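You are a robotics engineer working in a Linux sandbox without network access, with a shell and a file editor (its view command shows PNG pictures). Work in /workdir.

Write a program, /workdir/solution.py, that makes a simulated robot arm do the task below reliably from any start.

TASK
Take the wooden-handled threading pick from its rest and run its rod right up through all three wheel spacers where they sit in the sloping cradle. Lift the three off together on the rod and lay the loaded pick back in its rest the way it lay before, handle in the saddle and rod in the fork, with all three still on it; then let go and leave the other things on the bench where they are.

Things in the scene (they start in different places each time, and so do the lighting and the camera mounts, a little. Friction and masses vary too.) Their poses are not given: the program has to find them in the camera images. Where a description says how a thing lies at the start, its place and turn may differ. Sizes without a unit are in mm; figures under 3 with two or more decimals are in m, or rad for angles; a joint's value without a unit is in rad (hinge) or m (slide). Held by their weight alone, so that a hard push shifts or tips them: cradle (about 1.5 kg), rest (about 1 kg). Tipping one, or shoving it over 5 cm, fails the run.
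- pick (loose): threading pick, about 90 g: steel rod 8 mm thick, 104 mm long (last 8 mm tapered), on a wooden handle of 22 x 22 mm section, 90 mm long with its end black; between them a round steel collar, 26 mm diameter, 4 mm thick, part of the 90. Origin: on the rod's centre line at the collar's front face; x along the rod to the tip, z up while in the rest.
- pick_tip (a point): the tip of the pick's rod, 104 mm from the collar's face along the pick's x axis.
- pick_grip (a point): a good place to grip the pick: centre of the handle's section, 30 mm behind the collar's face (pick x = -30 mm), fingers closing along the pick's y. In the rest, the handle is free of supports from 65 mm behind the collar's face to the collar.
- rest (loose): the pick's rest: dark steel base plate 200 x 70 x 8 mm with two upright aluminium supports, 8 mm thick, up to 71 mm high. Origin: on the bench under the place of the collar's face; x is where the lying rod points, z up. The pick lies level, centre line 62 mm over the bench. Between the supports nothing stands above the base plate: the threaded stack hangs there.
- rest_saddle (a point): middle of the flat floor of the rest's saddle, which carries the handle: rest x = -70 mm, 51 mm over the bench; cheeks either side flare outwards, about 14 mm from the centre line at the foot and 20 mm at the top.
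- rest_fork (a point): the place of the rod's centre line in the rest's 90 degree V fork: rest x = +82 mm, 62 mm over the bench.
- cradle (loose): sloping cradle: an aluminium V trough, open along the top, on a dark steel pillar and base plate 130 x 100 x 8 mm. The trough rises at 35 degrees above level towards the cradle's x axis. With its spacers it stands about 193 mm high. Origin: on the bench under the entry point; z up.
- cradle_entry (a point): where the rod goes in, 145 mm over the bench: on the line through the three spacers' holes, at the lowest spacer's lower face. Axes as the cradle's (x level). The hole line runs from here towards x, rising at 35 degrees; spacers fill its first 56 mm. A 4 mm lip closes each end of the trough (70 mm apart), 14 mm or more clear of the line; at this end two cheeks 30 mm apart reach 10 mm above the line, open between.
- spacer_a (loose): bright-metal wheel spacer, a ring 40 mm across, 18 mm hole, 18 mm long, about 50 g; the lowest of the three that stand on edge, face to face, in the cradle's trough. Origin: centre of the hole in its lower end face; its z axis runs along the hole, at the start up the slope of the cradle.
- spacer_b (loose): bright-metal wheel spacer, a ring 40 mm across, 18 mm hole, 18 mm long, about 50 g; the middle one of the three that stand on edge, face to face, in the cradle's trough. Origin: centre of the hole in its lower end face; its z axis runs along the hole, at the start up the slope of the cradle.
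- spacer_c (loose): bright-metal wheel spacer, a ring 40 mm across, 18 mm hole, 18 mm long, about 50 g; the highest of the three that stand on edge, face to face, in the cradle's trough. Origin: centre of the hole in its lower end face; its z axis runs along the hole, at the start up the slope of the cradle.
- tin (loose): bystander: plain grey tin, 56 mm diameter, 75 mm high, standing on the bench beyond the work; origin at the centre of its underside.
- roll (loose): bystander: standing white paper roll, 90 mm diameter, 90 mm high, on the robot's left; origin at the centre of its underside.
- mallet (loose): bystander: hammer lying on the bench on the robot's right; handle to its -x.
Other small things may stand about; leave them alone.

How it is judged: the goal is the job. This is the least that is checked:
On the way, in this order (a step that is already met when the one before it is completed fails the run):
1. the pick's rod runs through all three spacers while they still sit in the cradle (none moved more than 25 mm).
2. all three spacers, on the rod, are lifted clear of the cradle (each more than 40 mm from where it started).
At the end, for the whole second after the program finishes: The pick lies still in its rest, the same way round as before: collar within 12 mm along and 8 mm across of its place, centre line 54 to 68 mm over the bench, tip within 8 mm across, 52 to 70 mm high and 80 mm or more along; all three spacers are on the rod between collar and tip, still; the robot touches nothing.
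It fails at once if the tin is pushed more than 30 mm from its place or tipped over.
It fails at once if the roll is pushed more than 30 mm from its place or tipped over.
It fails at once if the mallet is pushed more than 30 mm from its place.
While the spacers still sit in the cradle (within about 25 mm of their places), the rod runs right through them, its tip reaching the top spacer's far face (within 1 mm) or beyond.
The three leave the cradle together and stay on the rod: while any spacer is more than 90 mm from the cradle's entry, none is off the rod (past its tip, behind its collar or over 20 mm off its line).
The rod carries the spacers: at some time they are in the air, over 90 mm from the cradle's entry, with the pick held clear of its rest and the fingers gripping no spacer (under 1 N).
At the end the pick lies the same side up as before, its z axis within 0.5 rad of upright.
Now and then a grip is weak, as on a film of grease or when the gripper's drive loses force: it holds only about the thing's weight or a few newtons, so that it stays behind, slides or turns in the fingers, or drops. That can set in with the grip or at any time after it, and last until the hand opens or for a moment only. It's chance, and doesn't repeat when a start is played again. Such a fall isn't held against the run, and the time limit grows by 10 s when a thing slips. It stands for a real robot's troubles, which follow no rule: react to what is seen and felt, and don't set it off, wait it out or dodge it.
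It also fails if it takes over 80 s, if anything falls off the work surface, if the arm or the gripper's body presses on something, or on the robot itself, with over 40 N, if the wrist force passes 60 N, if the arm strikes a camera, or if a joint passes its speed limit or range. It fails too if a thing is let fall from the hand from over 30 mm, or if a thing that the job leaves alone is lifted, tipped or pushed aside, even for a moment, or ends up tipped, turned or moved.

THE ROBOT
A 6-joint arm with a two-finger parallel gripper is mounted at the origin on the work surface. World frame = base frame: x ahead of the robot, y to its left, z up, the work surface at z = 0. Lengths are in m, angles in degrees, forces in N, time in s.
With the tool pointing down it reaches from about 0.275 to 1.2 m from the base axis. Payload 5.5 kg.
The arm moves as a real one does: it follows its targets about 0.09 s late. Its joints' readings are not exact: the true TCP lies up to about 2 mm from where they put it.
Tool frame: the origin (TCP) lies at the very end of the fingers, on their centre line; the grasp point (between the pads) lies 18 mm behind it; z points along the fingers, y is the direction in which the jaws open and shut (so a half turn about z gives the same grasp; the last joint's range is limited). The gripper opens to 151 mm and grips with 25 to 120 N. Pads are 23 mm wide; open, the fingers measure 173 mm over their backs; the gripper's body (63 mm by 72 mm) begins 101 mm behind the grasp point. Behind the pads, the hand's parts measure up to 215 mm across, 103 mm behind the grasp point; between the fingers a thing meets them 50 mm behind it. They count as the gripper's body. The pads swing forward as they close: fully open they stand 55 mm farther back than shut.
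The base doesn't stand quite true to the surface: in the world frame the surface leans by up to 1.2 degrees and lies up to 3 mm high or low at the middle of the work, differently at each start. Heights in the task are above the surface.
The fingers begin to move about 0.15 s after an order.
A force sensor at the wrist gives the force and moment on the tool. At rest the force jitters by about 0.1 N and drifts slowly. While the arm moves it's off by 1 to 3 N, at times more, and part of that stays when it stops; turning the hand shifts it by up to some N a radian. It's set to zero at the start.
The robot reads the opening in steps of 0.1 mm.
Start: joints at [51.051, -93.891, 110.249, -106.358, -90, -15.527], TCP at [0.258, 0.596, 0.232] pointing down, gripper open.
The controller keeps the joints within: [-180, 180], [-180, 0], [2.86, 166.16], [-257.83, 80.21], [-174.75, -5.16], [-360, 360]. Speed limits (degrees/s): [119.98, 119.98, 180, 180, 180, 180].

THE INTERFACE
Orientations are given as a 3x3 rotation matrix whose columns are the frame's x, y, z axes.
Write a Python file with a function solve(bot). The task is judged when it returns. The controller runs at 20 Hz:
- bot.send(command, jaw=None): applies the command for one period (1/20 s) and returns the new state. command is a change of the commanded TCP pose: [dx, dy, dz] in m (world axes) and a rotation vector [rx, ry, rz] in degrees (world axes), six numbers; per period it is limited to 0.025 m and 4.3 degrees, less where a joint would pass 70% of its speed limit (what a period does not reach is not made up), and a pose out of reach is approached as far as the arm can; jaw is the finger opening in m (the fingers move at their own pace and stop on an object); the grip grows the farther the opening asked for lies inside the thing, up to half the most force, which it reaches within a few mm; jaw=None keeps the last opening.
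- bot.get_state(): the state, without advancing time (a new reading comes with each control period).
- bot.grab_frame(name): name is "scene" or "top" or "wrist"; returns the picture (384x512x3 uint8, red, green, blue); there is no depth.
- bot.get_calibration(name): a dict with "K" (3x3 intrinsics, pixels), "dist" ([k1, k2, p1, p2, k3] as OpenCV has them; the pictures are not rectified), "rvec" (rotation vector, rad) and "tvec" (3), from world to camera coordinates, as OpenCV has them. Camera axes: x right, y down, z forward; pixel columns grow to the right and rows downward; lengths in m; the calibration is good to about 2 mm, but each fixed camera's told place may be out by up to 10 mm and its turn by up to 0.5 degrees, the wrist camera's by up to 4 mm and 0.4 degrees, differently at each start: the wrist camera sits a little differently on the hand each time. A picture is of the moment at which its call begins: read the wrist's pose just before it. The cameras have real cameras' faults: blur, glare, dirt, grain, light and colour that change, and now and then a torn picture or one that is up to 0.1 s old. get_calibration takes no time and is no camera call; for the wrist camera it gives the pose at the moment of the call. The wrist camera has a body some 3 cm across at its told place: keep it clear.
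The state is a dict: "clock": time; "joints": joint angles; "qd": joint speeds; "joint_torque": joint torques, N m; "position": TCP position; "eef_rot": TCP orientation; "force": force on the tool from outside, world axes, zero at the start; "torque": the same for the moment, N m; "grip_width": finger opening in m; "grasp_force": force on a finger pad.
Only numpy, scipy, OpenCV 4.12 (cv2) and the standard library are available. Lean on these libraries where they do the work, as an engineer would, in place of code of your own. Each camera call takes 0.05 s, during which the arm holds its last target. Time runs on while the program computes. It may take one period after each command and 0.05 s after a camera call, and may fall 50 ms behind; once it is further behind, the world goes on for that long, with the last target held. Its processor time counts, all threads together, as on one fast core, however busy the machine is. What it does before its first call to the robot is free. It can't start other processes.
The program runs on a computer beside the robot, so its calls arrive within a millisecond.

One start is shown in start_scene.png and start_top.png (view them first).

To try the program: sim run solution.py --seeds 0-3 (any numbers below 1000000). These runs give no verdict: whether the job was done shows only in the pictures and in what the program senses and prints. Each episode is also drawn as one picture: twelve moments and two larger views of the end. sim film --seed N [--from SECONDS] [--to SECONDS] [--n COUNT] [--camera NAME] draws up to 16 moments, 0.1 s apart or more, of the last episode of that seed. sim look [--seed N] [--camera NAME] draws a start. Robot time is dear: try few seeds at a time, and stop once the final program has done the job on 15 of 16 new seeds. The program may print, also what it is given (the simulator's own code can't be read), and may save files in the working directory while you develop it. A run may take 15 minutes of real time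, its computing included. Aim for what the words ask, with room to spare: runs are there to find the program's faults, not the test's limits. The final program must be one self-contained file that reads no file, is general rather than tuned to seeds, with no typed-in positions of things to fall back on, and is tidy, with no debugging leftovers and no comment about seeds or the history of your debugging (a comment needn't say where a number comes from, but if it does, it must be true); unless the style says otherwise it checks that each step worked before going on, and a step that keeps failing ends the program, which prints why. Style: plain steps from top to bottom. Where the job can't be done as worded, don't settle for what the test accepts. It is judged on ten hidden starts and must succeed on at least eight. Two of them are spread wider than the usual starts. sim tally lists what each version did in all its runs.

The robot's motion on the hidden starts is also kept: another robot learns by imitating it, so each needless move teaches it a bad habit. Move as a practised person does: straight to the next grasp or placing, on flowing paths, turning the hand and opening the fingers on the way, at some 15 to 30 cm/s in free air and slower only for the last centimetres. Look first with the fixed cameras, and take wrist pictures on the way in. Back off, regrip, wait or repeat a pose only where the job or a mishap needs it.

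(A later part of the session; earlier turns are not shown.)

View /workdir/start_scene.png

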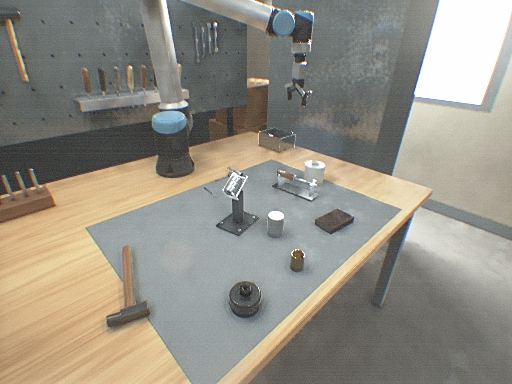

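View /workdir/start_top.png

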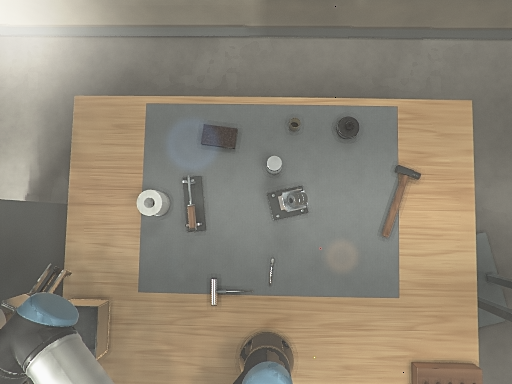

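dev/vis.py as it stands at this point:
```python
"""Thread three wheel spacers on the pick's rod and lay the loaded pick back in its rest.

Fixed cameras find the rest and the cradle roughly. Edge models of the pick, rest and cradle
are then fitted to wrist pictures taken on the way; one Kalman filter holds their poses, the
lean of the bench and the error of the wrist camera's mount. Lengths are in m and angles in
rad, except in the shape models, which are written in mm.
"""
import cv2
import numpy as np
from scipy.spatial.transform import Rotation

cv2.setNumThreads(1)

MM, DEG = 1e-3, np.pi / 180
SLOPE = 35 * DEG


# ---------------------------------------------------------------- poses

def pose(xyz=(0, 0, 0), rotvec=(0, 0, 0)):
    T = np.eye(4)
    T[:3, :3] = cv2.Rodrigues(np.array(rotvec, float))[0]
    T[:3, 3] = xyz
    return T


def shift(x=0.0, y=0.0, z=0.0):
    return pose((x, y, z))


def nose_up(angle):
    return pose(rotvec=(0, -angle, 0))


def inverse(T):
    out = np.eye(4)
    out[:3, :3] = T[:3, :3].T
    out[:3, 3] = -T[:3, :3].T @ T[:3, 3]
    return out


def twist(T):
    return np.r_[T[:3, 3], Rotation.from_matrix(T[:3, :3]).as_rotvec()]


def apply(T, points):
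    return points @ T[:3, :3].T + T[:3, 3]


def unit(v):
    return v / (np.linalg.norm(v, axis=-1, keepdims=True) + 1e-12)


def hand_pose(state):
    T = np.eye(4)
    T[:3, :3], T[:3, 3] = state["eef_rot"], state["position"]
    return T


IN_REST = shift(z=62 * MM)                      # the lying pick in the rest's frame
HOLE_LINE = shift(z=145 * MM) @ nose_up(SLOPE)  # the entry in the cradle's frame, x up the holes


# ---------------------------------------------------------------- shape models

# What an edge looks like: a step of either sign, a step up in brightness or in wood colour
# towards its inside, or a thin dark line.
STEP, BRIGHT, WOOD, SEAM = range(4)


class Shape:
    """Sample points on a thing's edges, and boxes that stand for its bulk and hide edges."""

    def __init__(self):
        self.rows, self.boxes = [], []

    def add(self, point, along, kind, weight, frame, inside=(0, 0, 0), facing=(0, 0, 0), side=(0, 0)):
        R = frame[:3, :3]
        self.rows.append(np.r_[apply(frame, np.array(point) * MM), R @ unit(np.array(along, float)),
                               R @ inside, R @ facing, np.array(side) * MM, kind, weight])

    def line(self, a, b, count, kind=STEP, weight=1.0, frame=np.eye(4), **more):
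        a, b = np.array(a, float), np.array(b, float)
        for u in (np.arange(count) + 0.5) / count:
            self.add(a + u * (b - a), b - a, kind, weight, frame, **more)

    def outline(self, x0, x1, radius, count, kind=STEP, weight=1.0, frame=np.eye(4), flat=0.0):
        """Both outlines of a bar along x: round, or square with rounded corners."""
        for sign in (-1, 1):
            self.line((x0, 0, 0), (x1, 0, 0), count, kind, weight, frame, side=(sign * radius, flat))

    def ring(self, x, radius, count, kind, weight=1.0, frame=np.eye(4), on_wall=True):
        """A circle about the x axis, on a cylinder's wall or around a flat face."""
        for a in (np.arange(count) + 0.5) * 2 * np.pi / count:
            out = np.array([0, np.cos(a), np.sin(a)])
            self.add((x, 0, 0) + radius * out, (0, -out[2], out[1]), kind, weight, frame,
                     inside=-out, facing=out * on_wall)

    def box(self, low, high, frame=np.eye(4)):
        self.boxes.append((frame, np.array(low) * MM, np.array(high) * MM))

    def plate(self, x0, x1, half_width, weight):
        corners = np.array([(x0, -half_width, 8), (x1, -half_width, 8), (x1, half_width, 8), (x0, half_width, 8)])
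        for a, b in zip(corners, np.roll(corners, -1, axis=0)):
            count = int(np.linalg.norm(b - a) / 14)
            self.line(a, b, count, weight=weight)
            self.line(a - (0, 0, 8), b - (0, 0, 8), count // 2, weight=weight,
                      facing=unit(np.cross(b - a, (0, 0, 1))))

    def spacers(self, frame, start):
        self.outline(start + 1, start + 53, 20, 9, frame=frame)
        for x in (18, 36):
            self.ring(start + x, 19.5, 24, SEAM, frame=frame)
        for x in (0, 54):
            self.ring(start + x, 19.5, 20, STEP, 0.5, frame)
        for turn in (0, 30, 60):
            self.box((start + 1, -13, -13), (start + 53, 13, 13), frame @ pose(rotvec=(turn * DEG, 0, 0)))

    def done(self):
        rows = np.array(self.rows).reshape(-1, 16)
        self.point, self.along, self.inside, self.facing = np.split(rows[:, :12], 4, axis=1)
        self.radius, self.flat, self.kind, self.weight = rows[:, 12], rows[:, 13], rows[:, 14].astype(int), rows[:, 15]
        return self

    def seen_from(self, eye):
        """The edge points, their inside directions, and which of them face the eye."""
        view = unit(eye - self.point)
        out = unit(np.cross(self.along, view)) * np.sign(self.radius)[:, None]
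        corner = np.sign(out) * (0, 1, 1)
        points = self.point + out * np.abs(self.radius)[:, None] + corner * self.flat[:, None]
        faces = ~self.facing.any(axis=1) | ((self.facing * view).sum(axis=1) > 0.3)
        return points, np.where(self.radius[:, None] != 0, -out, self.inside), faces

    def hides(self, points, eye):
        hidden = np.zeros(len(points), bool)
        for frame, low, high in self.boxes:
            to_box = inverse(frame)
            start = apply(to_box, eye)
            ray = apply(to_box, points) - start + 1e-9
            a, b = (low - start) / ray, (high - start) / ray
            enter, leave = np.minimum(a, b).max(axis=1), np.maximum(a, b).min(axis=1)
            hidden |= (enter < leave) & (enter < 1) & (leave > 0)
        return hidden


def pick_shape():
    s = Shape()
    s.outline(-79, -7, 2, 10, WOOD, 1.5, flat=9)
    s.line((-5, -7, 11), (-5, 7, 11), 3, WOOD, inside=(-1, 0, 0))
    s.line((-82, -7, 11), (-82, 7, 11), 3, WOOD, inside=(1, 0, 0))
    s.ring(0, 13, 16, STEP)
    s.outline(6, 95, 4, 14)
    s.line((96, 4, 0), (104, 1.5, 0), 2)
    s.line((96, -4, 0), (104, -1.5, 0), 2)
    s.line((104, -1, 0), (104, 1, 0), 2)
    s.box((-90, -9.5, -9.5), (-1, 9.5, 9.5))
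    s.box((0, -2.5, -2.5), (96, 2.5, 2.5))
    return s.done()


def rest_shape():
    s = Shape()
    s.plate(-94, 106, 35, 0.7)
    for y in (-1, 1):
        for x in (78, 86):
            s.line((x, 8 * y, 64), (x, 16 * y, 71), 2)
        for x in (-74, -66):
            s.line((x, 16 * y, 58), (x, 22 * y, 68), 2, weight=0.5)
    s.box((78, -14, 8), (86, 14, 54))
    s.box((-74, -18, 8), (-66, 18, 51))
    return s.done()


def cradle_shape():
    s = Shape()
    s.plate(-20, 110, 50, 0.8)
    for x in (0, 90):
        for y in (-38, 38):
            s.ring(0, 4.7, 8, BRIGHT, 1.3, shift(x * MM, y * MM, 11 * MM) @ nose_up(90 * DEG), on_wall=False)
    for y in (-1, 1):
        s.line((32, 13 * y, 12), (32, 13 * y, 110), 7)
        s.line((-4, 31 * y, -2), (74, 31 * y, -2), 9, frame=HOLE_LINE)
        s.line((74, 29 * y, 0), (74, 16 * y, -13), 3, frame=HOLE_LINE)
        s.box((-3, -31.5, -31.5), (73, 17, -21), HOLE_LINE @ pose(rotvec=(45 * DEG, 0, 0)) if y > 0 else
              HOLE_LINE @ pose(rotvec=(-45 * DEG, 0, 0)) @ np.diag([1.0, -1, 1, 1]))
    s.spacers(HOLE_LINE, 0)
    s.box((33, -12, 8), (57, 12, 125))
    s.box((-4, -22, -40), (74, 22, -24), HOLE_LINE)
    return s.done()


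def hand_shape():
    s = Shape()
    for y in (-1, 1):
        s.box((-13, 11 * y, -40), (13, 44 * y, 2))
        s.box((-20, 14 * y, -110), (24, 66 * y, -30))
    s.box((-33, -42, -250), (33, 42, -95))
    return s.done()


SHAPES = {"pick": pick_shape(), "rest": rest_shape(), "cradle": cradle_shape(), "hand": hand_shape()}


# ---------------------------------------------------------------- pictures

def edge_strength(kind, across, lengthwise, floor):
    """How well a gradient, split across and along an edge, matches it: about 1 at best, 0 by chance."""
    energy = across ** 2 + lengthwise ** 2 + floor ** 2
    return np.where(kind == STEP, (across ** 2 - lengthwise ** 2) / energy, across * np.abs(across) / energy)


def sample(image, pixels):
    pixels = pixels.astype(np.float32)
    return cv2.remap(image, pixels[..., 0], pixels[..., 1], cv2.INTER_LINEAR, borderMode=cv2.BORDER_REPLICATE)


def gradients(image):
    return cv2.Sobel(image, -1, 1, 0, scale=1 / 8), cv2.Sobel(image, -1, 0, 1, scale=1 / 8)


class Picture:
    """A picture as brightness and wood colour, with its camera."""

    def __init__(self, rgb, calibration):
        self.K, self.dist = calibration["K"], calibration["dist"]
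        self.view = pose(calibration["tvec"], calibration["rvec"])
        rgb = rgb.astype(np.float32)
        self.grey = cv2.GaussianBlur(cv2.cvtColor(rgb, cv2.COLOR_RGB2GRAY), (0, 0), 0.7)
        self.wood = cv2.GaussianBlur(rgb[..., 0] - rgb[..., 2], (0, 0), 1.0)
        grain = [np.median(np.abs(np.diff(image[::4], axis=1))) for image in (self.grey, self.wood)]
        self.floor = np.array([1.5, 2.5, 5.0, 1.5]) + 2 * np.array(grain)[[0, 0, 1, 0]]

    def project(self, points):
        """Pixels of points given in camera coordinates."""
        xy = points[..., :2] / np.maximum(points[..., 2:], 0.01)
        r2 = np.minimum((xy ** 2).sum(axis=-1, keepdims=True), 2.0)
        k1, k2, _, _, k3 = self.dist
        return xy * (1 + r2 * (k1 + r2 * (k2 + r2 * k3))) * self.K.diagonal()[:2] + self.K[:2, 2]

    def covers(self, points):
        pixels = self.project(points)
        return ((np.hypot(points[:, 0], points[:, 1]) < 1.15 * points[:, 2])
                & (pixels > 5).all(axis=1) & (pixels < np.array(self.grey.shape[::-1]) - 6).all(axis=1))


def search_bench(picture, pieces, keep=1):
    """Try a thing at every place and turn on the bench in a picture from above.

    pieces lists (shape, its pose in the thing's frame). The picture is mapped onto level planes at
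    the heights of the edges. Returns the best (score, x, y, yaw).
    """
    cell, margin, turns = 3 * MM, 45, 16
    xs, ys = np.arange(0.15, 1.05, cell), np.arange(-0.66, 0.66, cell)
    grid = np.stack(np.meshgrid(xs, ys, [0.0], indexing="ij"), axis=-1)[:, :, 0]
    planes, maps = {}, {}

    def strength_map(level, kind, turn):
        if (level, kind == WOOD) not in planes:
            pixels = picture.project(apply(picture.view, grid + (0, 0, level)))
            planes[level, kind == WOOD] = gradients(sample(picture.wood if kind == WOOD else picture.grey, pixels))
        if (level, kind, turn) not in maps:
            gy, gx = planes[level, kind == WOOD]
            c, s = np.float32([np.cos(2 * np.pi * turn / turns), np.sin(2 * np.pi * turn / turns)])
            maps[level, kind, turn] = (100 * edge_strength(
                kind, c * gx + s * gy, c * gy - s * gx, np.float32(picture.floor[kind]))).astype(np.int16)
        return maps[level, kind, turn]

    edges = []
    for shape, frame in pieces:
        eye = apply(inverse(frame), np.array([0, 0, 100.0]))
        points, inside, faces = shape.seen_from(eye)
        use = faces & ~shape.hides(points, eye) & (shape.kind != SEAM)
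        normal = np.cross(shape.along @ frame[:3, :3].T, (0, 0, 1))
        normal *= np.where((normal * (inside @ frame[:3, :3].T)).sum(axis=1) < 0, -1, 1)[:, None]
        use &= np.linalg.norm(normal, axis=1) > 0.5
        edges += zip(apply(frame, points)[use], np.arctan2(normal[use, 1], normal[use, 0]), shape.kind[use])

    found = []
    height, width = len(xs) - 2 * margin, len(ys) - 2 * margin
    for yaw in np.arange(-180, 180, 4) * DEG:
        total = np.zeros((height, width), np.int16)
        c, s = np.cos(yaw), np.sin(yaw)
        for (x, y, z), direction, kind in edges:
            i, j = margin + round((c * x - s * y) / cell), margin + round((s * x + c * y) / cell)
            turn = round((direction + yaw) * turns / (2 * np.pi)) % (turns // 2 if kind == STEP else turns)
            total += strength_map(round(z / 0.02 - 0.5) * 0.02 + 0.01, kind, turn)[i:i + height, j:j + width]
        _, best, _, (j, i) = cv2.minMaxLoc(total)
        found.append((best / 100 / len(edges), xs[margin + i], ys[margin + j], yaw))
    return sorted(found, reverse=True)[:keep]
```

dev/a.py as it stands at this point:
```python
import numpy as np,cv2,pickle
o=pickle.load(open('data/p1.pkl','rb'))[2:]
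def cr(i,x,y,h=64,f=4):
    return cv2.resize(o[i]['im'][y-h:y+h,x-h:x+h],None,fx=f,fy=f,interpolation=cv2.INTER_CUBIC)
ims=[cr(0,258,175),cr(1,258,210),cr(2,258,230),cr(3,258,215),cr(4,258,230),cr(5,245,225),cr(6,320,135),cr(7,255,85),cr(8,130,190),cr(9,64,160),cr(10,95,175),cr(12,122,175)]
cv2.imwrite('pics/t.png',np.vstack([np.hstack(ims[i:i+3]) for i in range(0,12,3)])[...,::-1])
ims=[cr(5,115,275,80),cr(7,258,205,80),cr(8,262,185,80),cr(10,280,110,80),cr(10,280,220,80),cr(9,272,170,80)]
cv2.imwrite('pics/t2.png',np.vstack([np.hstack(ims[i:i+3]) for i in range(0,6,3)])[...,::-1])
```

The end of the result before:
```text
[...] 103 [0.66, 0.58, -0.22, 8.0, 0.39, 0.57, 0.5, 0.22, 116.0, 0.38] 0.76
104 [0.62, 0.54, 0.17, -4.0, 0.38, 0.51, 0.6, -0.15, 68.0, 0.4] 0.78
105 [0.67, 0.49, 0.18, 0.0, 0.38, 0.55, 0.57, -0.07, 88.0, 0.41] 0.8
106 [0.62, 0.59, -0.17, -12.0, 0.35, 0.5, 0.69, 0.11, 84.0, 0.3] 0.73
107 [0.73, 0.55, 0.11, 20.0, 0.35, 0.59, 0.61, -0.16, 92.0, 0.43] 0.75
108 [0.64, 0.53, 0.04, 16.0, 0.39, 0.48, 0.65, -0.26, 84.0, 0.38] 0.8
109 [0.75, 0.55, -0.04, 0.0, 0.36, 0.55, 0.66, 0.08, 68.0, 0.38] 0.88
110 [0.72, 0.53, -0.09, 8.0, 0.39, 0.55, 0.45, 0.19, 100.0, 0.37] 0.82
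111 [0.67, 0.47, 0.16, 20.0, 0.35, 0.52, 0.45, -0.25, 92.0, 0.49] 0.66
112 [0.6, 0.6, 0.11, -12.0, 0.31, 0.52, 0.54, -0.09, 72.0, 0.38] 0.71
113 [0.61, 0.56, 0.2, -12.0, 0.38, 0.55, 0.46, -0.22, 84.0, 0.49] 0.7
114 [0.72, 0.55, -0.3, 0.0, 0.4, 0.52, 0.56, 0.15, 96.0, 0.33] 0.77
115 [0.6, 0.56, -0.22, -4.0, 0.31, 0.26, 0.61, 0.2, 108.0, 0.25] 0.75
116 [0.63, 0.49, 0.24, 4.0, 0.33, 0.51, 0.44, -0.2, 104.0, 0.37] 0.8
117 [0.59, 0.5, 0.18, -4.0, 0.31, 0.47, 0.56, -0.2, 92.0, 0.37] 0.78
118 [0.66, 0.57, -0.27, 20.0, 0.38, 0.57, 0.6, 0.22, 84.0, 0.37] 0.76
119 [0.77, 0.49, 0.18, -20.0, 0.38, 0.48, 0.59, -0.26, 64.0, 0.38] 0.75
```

```bash
cd /workdir; cat > dev/a.py <<'E'
import numpy as np,cv2
d=np.load('data/coarse.npy')
for s,r in enumerate(d):
    a,b=np.radians([r[3],r[8]]);o=[]
    for x in (-.07,.082):
        p=r[1:3]+x*np.array([np.cos(a),np.sin(a)])-r[6:8]
        o.append([p@[np.cos(b),np.sin(b)],p@[-np.sin(b),np.cos(b)]])
    o=np.array(o)*1000
    if ((o[:,0]>-250)&(o[:,0]<150)&(abs(o[:,1])<70)).any():print(s,o.round().tolist())
print(d.min(0),d.max(0))
ims=[cv2.resize(cv2.imread(f'data/top/{i}.png')[90:300,120:420],None,fx=2,fy=2,interpolation=cv2.INTER_CUBIC) for i in [97,115,86,65,55,77]]
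cv2.imwrite('pics/t.png',np.vstack([np.hstack(ims[i:i+3]) for i in range(0,6,3)]))
E
python3 dev/a.py
```

View /workdir/pics/t.png

```text
16 [[-243.0, 40.0], [-167.0, -92.0]]
22 [[-230.0, 26.0], [-203.0, -124.0]]
33 [[-228.0, 5.0], [-152.0, -127.0]]
55 [[-199.0, -12.0], [-97.0, -125.0]]
77 [[-157.0, 47.0], [-162.0, -105.0]]
81 [[-163.0, -0.0], [-179.0, -151.0]]
93 [[-167.0, 111.0], [-130.0, -37.0]]
109 [[-177.0, 127.0], [-120.0, -14.0]]
[  0.4765       0.432       -0.297      -20.           0.28341667
   0.25811475   0.405       -0.306      -76.           0.25032787] [  0.7655       0.621        0.309       20.           0.43091667
   0.71032787   0.693        0.315      116.           0.53729508]
```

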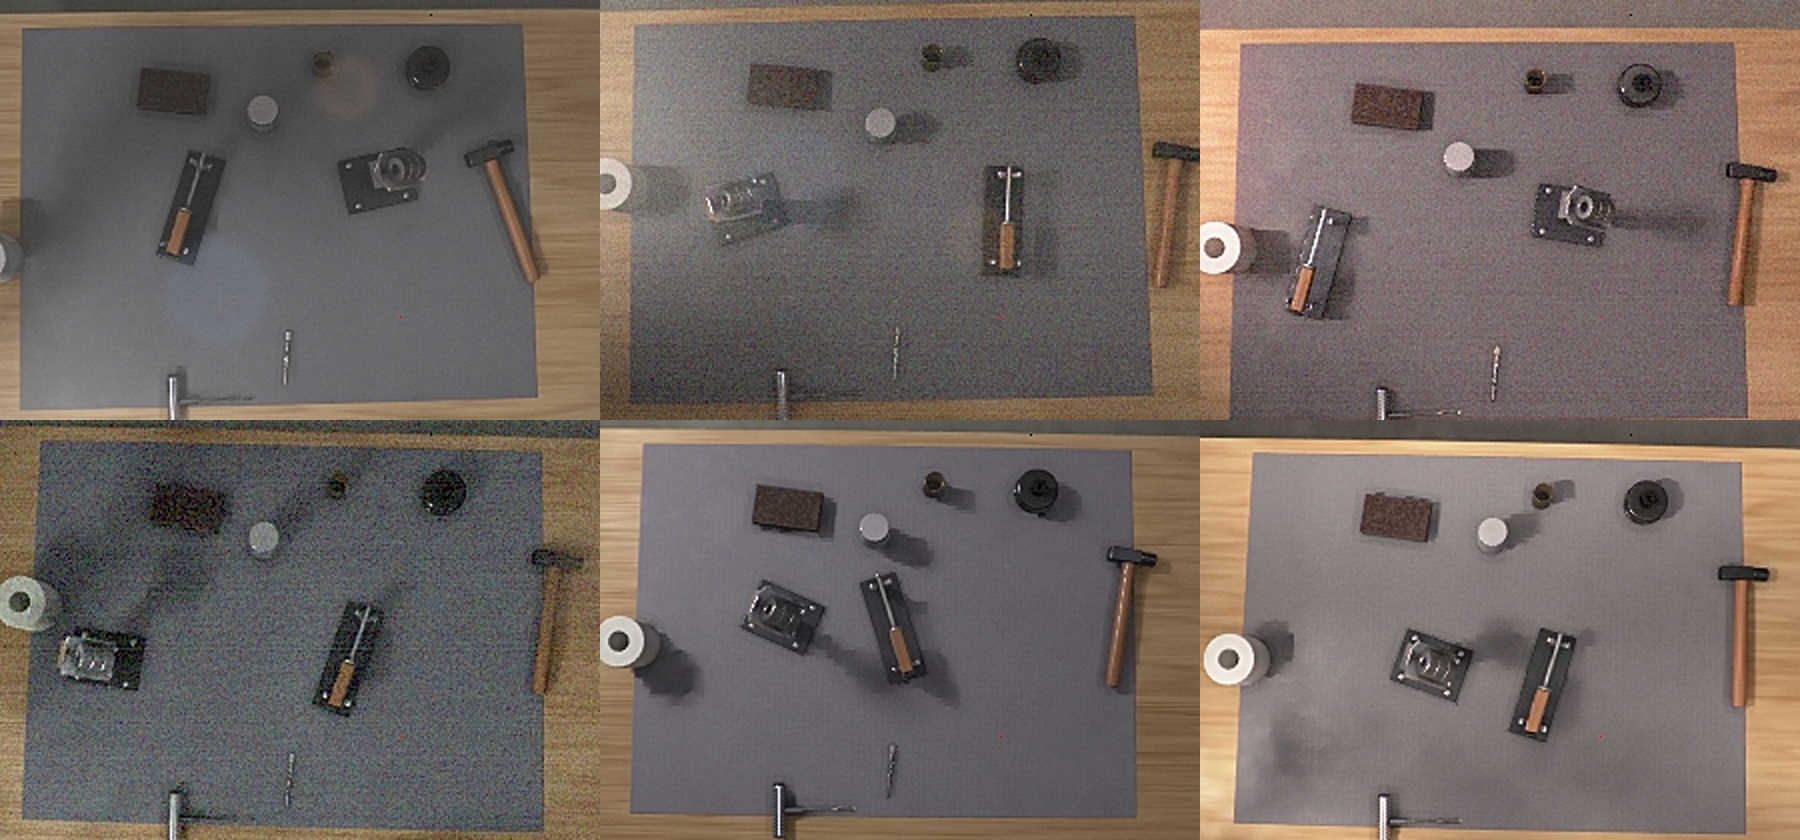

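```bash
cd /workdir; python3 - <<'E'
s=open('dev/vis.py').read()
s=s.replace('''    T = np.eye(4)
    T[:3, :3], T[:3, 3] = state["eef_rot"], state["position"]
    return T
''','''    """The hand frame: the tool frame turned over, so that x points to the camera's side and z up the fingers."""
    T = np.eye(4)
    T[:3, :3], T[:3, 3] = state["eef_rot"] * (1, -1, -1), state["position"]
    return T
''')
s=s.replace('''        s.box((-13, 11 * y, -40), (13, 44 * y, 2))
        s.box((-20, 14 * y, -110), (24, 66 * y, -30))
    s.box((-33, -42, -250), (33, 42, -95))''','''        s.box((-13, 10 * y, -2), (13, 26 * y, 40))
        s.box((-18, 12 * y, 30), (22, 46 * y, 110))
    s.box((-33, -42, 95), (33, 42, 250))''')
s=s.replace('''def hand_shape():
    s = Shape()
    for y in (-1, 1):
        s.box((-13, 10 * y, -2), (13, 26 * y, 40))
        s.box((-18, 12 * y, 30), (22, 46 * y, 110))''','''def hand_shape(opening):
    s = Shape()
    half = opening / MM / 2
    for y in (-1, 1):
        s.box((-13, half * y, -2), (13, (half + 16) * y, 40))
        s.box((-18, (half / 2 + 7) * y, 35), (22, (half + 36) * y, 110))''')
s=s.replace(', "hand": hand_shape()}','}')
s+='''

# ---------------------------------------------------------------- tracking

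CAMERA, BENCH, REST, CRADLE, PICK, SHOT = (slice(0, 6), slice(6, 9), slice(9, 13), slice(13, 17),
                                           slice(17, 23), slice(23, 29))


def spread(length, angle):
    return np.repeat([length, angle], 3)


class Tracker:
    """Kalman filter over the wrist camera's mount error, the bench (height and lean), the rest and the
    cradle (x, y, height, yaw) and the pick, which is tied to the rest, the hand or the world."""

    def __init__(self, rest, cradle):
        self.x = np.zeros(SHOT.start)
        self.x[REST], self.x[CRADLE] = np.insert(rest, 2, 0), np.insert(cradle, 2, 0)
        self.middle = (np.array(rest[:2]) + cradle[:2]) / 2
        place = [9 * MM, 9 * MM, 1 * MM, 3 * DEG]
        self.P = np.diag(np.r_[spread(3 * MM, 0.4 * DEG), 3 * MM, 0.7 * DEG, 0.7 * DEG, place, place, np.zeros(6)] ** 2)
        self.tie_pick("rest", IN_REST, [1 * MM, 0.5 * MM, 0.3 * MM, 0.3 * DEG, 0.2 * DEG, 0.3 * DEG])
        self.last_place = None

    def tie_pick(self, parent, base, sigma):
        self.parent, self.base = parent, base
        self.x[PICK], self.P[PICK, :], self.P[:, PICK] = 0, 0, 0
        self.P[PICK, PICK] = np.diag(np.square(sigma))

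    def pose_of(self, name, hand=None, x=None):
        x = self.x if x is None else x
        if name == "pick":
            return self.pose_of(self.parent, hand, x) @ self.base @ pose(x[PICK][:3], x[PICK][3:])
        if name in ("hand", "world"):
            return hand if name == "hand" else np.eye(4)
        px, py, pz, yaw = x[REST if name == "rest" else CRADLE]
        height, lean_x, lean_y = x[BENCH]
        z = pz + height + lean_x * (px - self.middle[0]) + lean_y * (py - self.middle[1])
        return pose((px, py, z), (lean_y, -lean_x, 0)) @ pose(rotvec=(0, 0, yaw))

    def to_camera(self, name, picture, hand, x):
        error = x[CAMERA]
        if name != "hand" and not (name == "pick" and self.parent == "hand"):
            error = error + x[SHOT]
        return pose(error[:3], error[3:]) @ picture.view @ self.pose_of(name, hand, x)

    def look(self, picture, state, motion, groups):
        """Fit each group of things to a wrist picture; returns how well each matched.

        motion is the camera's speed in its own frame: along it, the picture's age is an unknown shift.
        """
        hand = hand_pose(state)
        if self.last_place is not None:     # the arm's reading error changes as it travels
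            drift = 0.003 * np.linalg.norm(hand[:3, 3] - self.last_place)
            for part in (REST, CRADLE):
                self.P[part, part] += np.diag([1, 1, 1, 4]) * drift ** 2
        self.last_place = hand[:3, 3]
        x, P = np.r_[self.x, np.zeros(6)], np.pad(self.P, (0, 6))
        P[SHOT, SHOT] = np.diag(spread(0.4 * MM, 0.06 * DEG) ** 2) + np.outer(motion, motion) * 0.04 ** 2
        shapes = dict(SHAPES, hand=hand_shape(state["grip_width"]))
        scores = []
        for names in groups:
            fit = Fit(self, picture, hand, shapes, names, x)
            score, new_x, new_P = fit.solve(x, P)
            if score > GOOD_MATCH:
                x, P = new_x, new_P
            scores.append(score)
        self.x, self.P = x[:SHOT.start], P[:SHOT.start, :SHOT.start]
        return scores


GOOD_MATCH = 0.3


class Fit:
    """The visible edges of a group of things in one picture, and their fit to it."""

    def __init__(self, tracker, picture, hand, shapes, names, x):
        self.picture = picture
        self.frame = lambda name, x: tracker.to_camera(name, picture, hand, x)
        frames = {name: self.frame(name, x) for name in shapes}
        self.points, columns = {}, []
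        for name in names:
            shape, T = shapes[name], frames[name]
            points, inside, use = shape.seen_from(inverse(T)[:3, 3])
            seen = apply(T, points)
            use &= picture.covers(seen)
            for other, bulk in shapes.items():
                if other != name or name != "hand":
                    back = inverse(frames[other])
                    use &= ~bulk.hides(apply(back, seen), back[:3, 3])
            pixels = picture.project(seen)
            along = picture.project(apply(T, points + shape.along * MM)) - pixels
            normal = unit(along[:, ::-1] * (1, -1))
            inward = picture.project(apply(T, points + inside * MM)) - pixels
            normal[(normal * inward).sum(axis=1) < 0] *= -1
            self.points[name] = points[use]
            columns.append((normal[use], shape.kind[use], shape.weight[use]))
        self.normal, self.kind, self.weight = (np.concatenate(c) for c in zip(*columns))

    def pixels(self, x):
        return self.picture.project(np.concatenate([apply(self.frame(n, x), p) for n, p in self.points.items()]))

    def read(self, pixels):
        """Brightness, or wood colour for the handle's edges, at pixels[edge, any, 2]."""
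        values = sample(self.picture.grey, pixels)
        wood = self.kind == WOOD
        if wood.any():
            values[wood] = sample(self.picture.wood, pixels[wood])
        return values

    def response(self, pixels):
        """Each edge's contrast across itself, and its match strength, at pixels[edge, any, 2]."""
        pixels, normal = pixels.astype(np.float32), self.normal[:, None].astype(np.float32)
        along = normal[..., ::-1] * np.float32([1, -1])
        ahead, behind = self.read(pixels + normal), self.read(pixels - normal)
        kind = self.kind[:, None]
        across = (ahead - behind) / 2
        seam = self.kind == SEAM
        if seam.any():
            across[seam] = np.minimum(ahead[seam], behind[seam]) - sample(self.picture.grey, pixels[seam])
            across[seam] = np.maximum(across[seam], 0)
        lengthwise = (self.read(pixels + along) - self.read(pixels - along)) / 2
        strength = edge_strength(kind, across, lengthwise, self.picture.floor[kind].astype(np.float32))
        return np.where(kind == STEP, np.abs(across), across), strength

    def score(self, pixels):
        return self.weight @ self.response(pixels)[1] / self.weight.sum()

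    def search(self, pixels, J, P):
        """The best change of state on a grid over the three ways in which the edges are least sure."""
        values, vectors = np.linalg.eigh(P)
        root = vectors * np.sqrt(np.maximum(values, 0))
        _, size, ways = np.linalg.svd((J @ root).reshape(-1, len(P)), full_matrices=False)
        size, ways = size[:3] / np.sqrt(len(pixels)), root @ ways[:3].T
        step = max(1.2, (np.prod(6 * size + 1) / 2500) ** (1 / 3))
        axes = [np.arange(-n, n + 1) * step / s for s, n in zip(size, np.round(3 * size / step))]
        grid = np.stack(np.meshgrid(*axes), axis=-1).reshape(-1, 3)
        grid = grid[(grid ** 2).sum(axis=1) < 11]
        moved = pixels[:, None] + (J @ ways @ grid.T).transpose(0, 2, 1)
        best = np.argmax(self.score(moved) - 0.004 * (grid ** 2).sum(axis=1))
        return ways @ grid[best]

    def solve(self, prior, P):
        """Returns the match (NaN if too little is in view) and the updated state and covariance."""
        if len(self.kind) < 20:
            return np.nan, prior, P
        pixels = self.pixels(prior)
        J = np.stack([self.pixels(prior + e) - pixels for e in np.eye(len(prior)) * 1e-5], axis=-1) / 1e-5
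        H = np.einsum("ni,nij->nj", self.normal, J)
        x = prior + self.search(pixels, J, P)
        offsets = np.arange(-4, 4.1, 0.25)
        for reach in (2.5, 1.8, 1.2, 0.9):
            pixels = self.pixels(x)
            contrast, strength = self.response(pixels[:, None] + offsets[:, None] * self.normal[:, None])
            peak = np.zeros(contrast.shape, bool)
            peak[:, 1:-1] = (contrast[:, 1:-1] >= contrast[:, :-2]) & (contrast[:, 1:-1] > contrast[:, 2:])
            merit = peak * np.maximum(strength, 0) / (1 + (offsets / reach) ** 2) ** 2
            best = np.argmax(merit * np.sqrt(np.maximum(contrast, 0)), axis=1)
            weight = self.weight * merit[np.arange(len(best)), best] / 1.1 ** 2
            new_P = np.linalg.solve(np.eye(len(P)) + P @ (H.T * weight) @ H, P)
            x = prior + new_P @ (H.T * weight) @ (offsets[best] + H @ (x - prior))
        self.fitted, self.residual, self.w = self.pixels(x), offsets[best], weight
        return self.score(self.fitted[:, None])[0], x, (new_P + new_P.T) / 2
'''
open('dev/vis.py','w').write(s)
E
cat > dev/draw.py <<'E'
import numpy as np,cv2
def overlay(im,fits,f=4,size=512):
    pts=[g.fitted for g in fits if hasattr(g,'fitted')]
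    if not pts: return cv2.resize(im,(size,size))
    a=np.vstack(pts);c=(a.min(0)+a.max(0))/2;f=min(6,size/((a.max(0)-a.min(0)).max()+16))
    M=np.array([[f,0,size/2-f*c[0]],[0,f,size/2-f*c[1]]]);o=cv2.warpAffine(im,M,(size,size),flags=cv2.INTER_CUBIC)
    for g in fits:
        if not hasattr(g,'fitted'):continue
        for p,n,w in zip(g.fitted,g.normal,g.w/g.weight):
            q=M@np.r_[p,1];t=n[::-1]*(1,-1)*3
            cv2.line(o,tuple(((q-t)*16).astype(int).tolist()),tuple(((q+t)*16).astype(int).tolist()),(0,255,0) if w>.25 else (255,0,0),1,cv2.LINE_AA,4)
    return o
def sheet(ims,n,path):
    ims=ims+[ims[0]*0]*(-len(ims)%n)
    cv2.imwrite(path,np.vstack([np.hstack(ims[i:i+n]) for i in range(0,len(ims),n)])[...,::-1])
E
cat > dev/fit1.py <<'E'
import sys;sys.path.insert(0,'dev')
import vis;from vis import *;from draw import *
import pickle,time
np.set_printoptions(precision=1,suppress=True,linewidth=170)
o=pickle.load(open('data/p1.pkl','rb'));p=Picture(o[0]['im'],o[0]['c'])
r=search_bench(p,[(SHAPES['rest'],np.eye(4)),(SHAPES['pick'],IN_REST)])[0];c=search_bench(p,[(SHAPES['cradle'],np.eye(4))])[0];print(r,c)
t=Tracker(r[1:],c[1:]);fits=[];F=vis.Fit
class G(F):
    def __init__(s,*a):F.__init__(s,*a);fits.append(s)
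vis.Fit=G;ims=[]
for f in o[2:13]:
    fits.clear();t0=time.process_time()
    sc=t.look(Picture(f['im'],f['c']),f['s'],np.zeros(6),[('cradle',),('rest','pick')])
    print(np.round(sc,2).tolist(),round(time.process_time()-t0,3),t.x*1000)
    ims+=[overlay(f['im'],[g]) for g in fits if hasattr(g,'fitted')]
print(np.sqrt(t.P.diagonal())*1000)
sheet(ims,4,'pics/t.png')
E
OMP_NUM_THREADS=1 python3 dev/fit1.py
```

View /workdir/pics/t.png

```text
(0.6862499999999999, np.float64(0.5790000000000004), np.float64(-0.03899999999999948), np.float64(-0.06981317007977318)) (0.594344262295082, np.float64(0.5790000000000004), np.float64(0.11100000000000065), np.float64(1.6057029118347832))
[0.67, nan] 0.04 [   0.4    1.6   -0.3   -5.3   -1.8   -0.9    0.8   -9.9   -0.7  579.   -39.     0.   -69.8  583.    98.2    0.1 1591.     0.     0.     0.     0.     0.     0. ]
[0.83, nan] 0.023 [   0.4    1.8   -0.3   -5.6   -0.8   -1.6    0.8   -9.5   -1.5  579.   -39.     0.   -69.8  582.6   98.3    0.1 1589.5    0.     0.     0.     0.     0.     0. ]
[0.75, nan] 0.021 [   0.3    1.6   -0.7   -5.3    0.5   -1.8    0.7  -10.1   -1.9  579.   -39.     0.   -69.8  581.9   97.9    0.1 1589.9    0.     0.     0.     0.     0.     0. ]
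[0.78, nan] 0.021 [   0.2    1.1   -1.1   -4.8    2.9   -3.     0.7  -12.2   -2.4  579.   -39.     0.   -69.8  580.5   97.     0.1 1587.3    0.     0.     0.     0.     0.     0. ]
[0.64, 0.75] 0.044 [  -3.2    1.6   -1.2   -5.9    0.6   -4.3    0.6  -10.6   -1.3  587.5  -52.7   -0.1  -44.2  584.8   98.1    0.2 1584.5    0.2   -0.1   -0.    -0.2   -0.1    0.3]
[0.55, 0.66] 0.039 [  -3.8    2.    -0.3   -3.6    1.4   -5.2    0.5  -11.1   -2.6  586.2  -54.1   -0.4  -47.   585.1   97.5    0.4 1583.1    0.9    0.    -0.1   -0.5   -0.3    0.7]
[0.78, 0.68] 0.043 [  -3.7    2.5    0.2   -1.5    1.3   -8.1    0.5  -12.1   -3.2  585.7  -55.2   -0.6  -51.   584.4   97.5    0.6 1579.5    0.7   -0.1   -0.1   -0.2   -0.4    1.3]
[0.8, 0.69] 0.044 [  -3.5    2.5    0.2   -2.2    0.4   -8.8    0.4  -12.3   -2.   585.   -55.1   -0.8  -54.2  584.2   97.8    0.8 1578.     0.6   -0.1   -0.1   -0.3   -0.1    1.2]
[0.73, 0.77] 0.04 [  -3.9    2.6    0.2   -1.2    2.3   -9.1    0.3  -13.8   -3.8  584.8  -55.6   -1.   -55.7  584.    97.1    0.8 1578.2    0.4   -0.1   -0.1   -0.7   -0.     1.3]
[0.75, 0.74] 0.036 [  -4.     2.4    0.1   -1.8    2.6   -9.     0.2  -14.3   -3.2  584.8  -55.6   -1.   -57.6  584.1   97.1    0.8 1579.2    0.2   -0.    -0.2   -1.5    0.1    2.1]
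[0.86, 0.79] 0.035 [  -4.2    2.3   -0.    -2.1    3.    -9.     0.2  -14.8   -3.1  584.8  -55.6   -0.8  -58.7  584.    97.1    0.8 1579.6    0.1   -0.    -0.2   -2.    -0.1    2.4]
[0.6 0.6 0.9 1.5 1.5 3.  1.  1.6 1.8 0.6 0.5 1.  4.6 0.6 0.5 1.  4.1 0.4 0.2 0.3 5.1 3.3 3.6]
```

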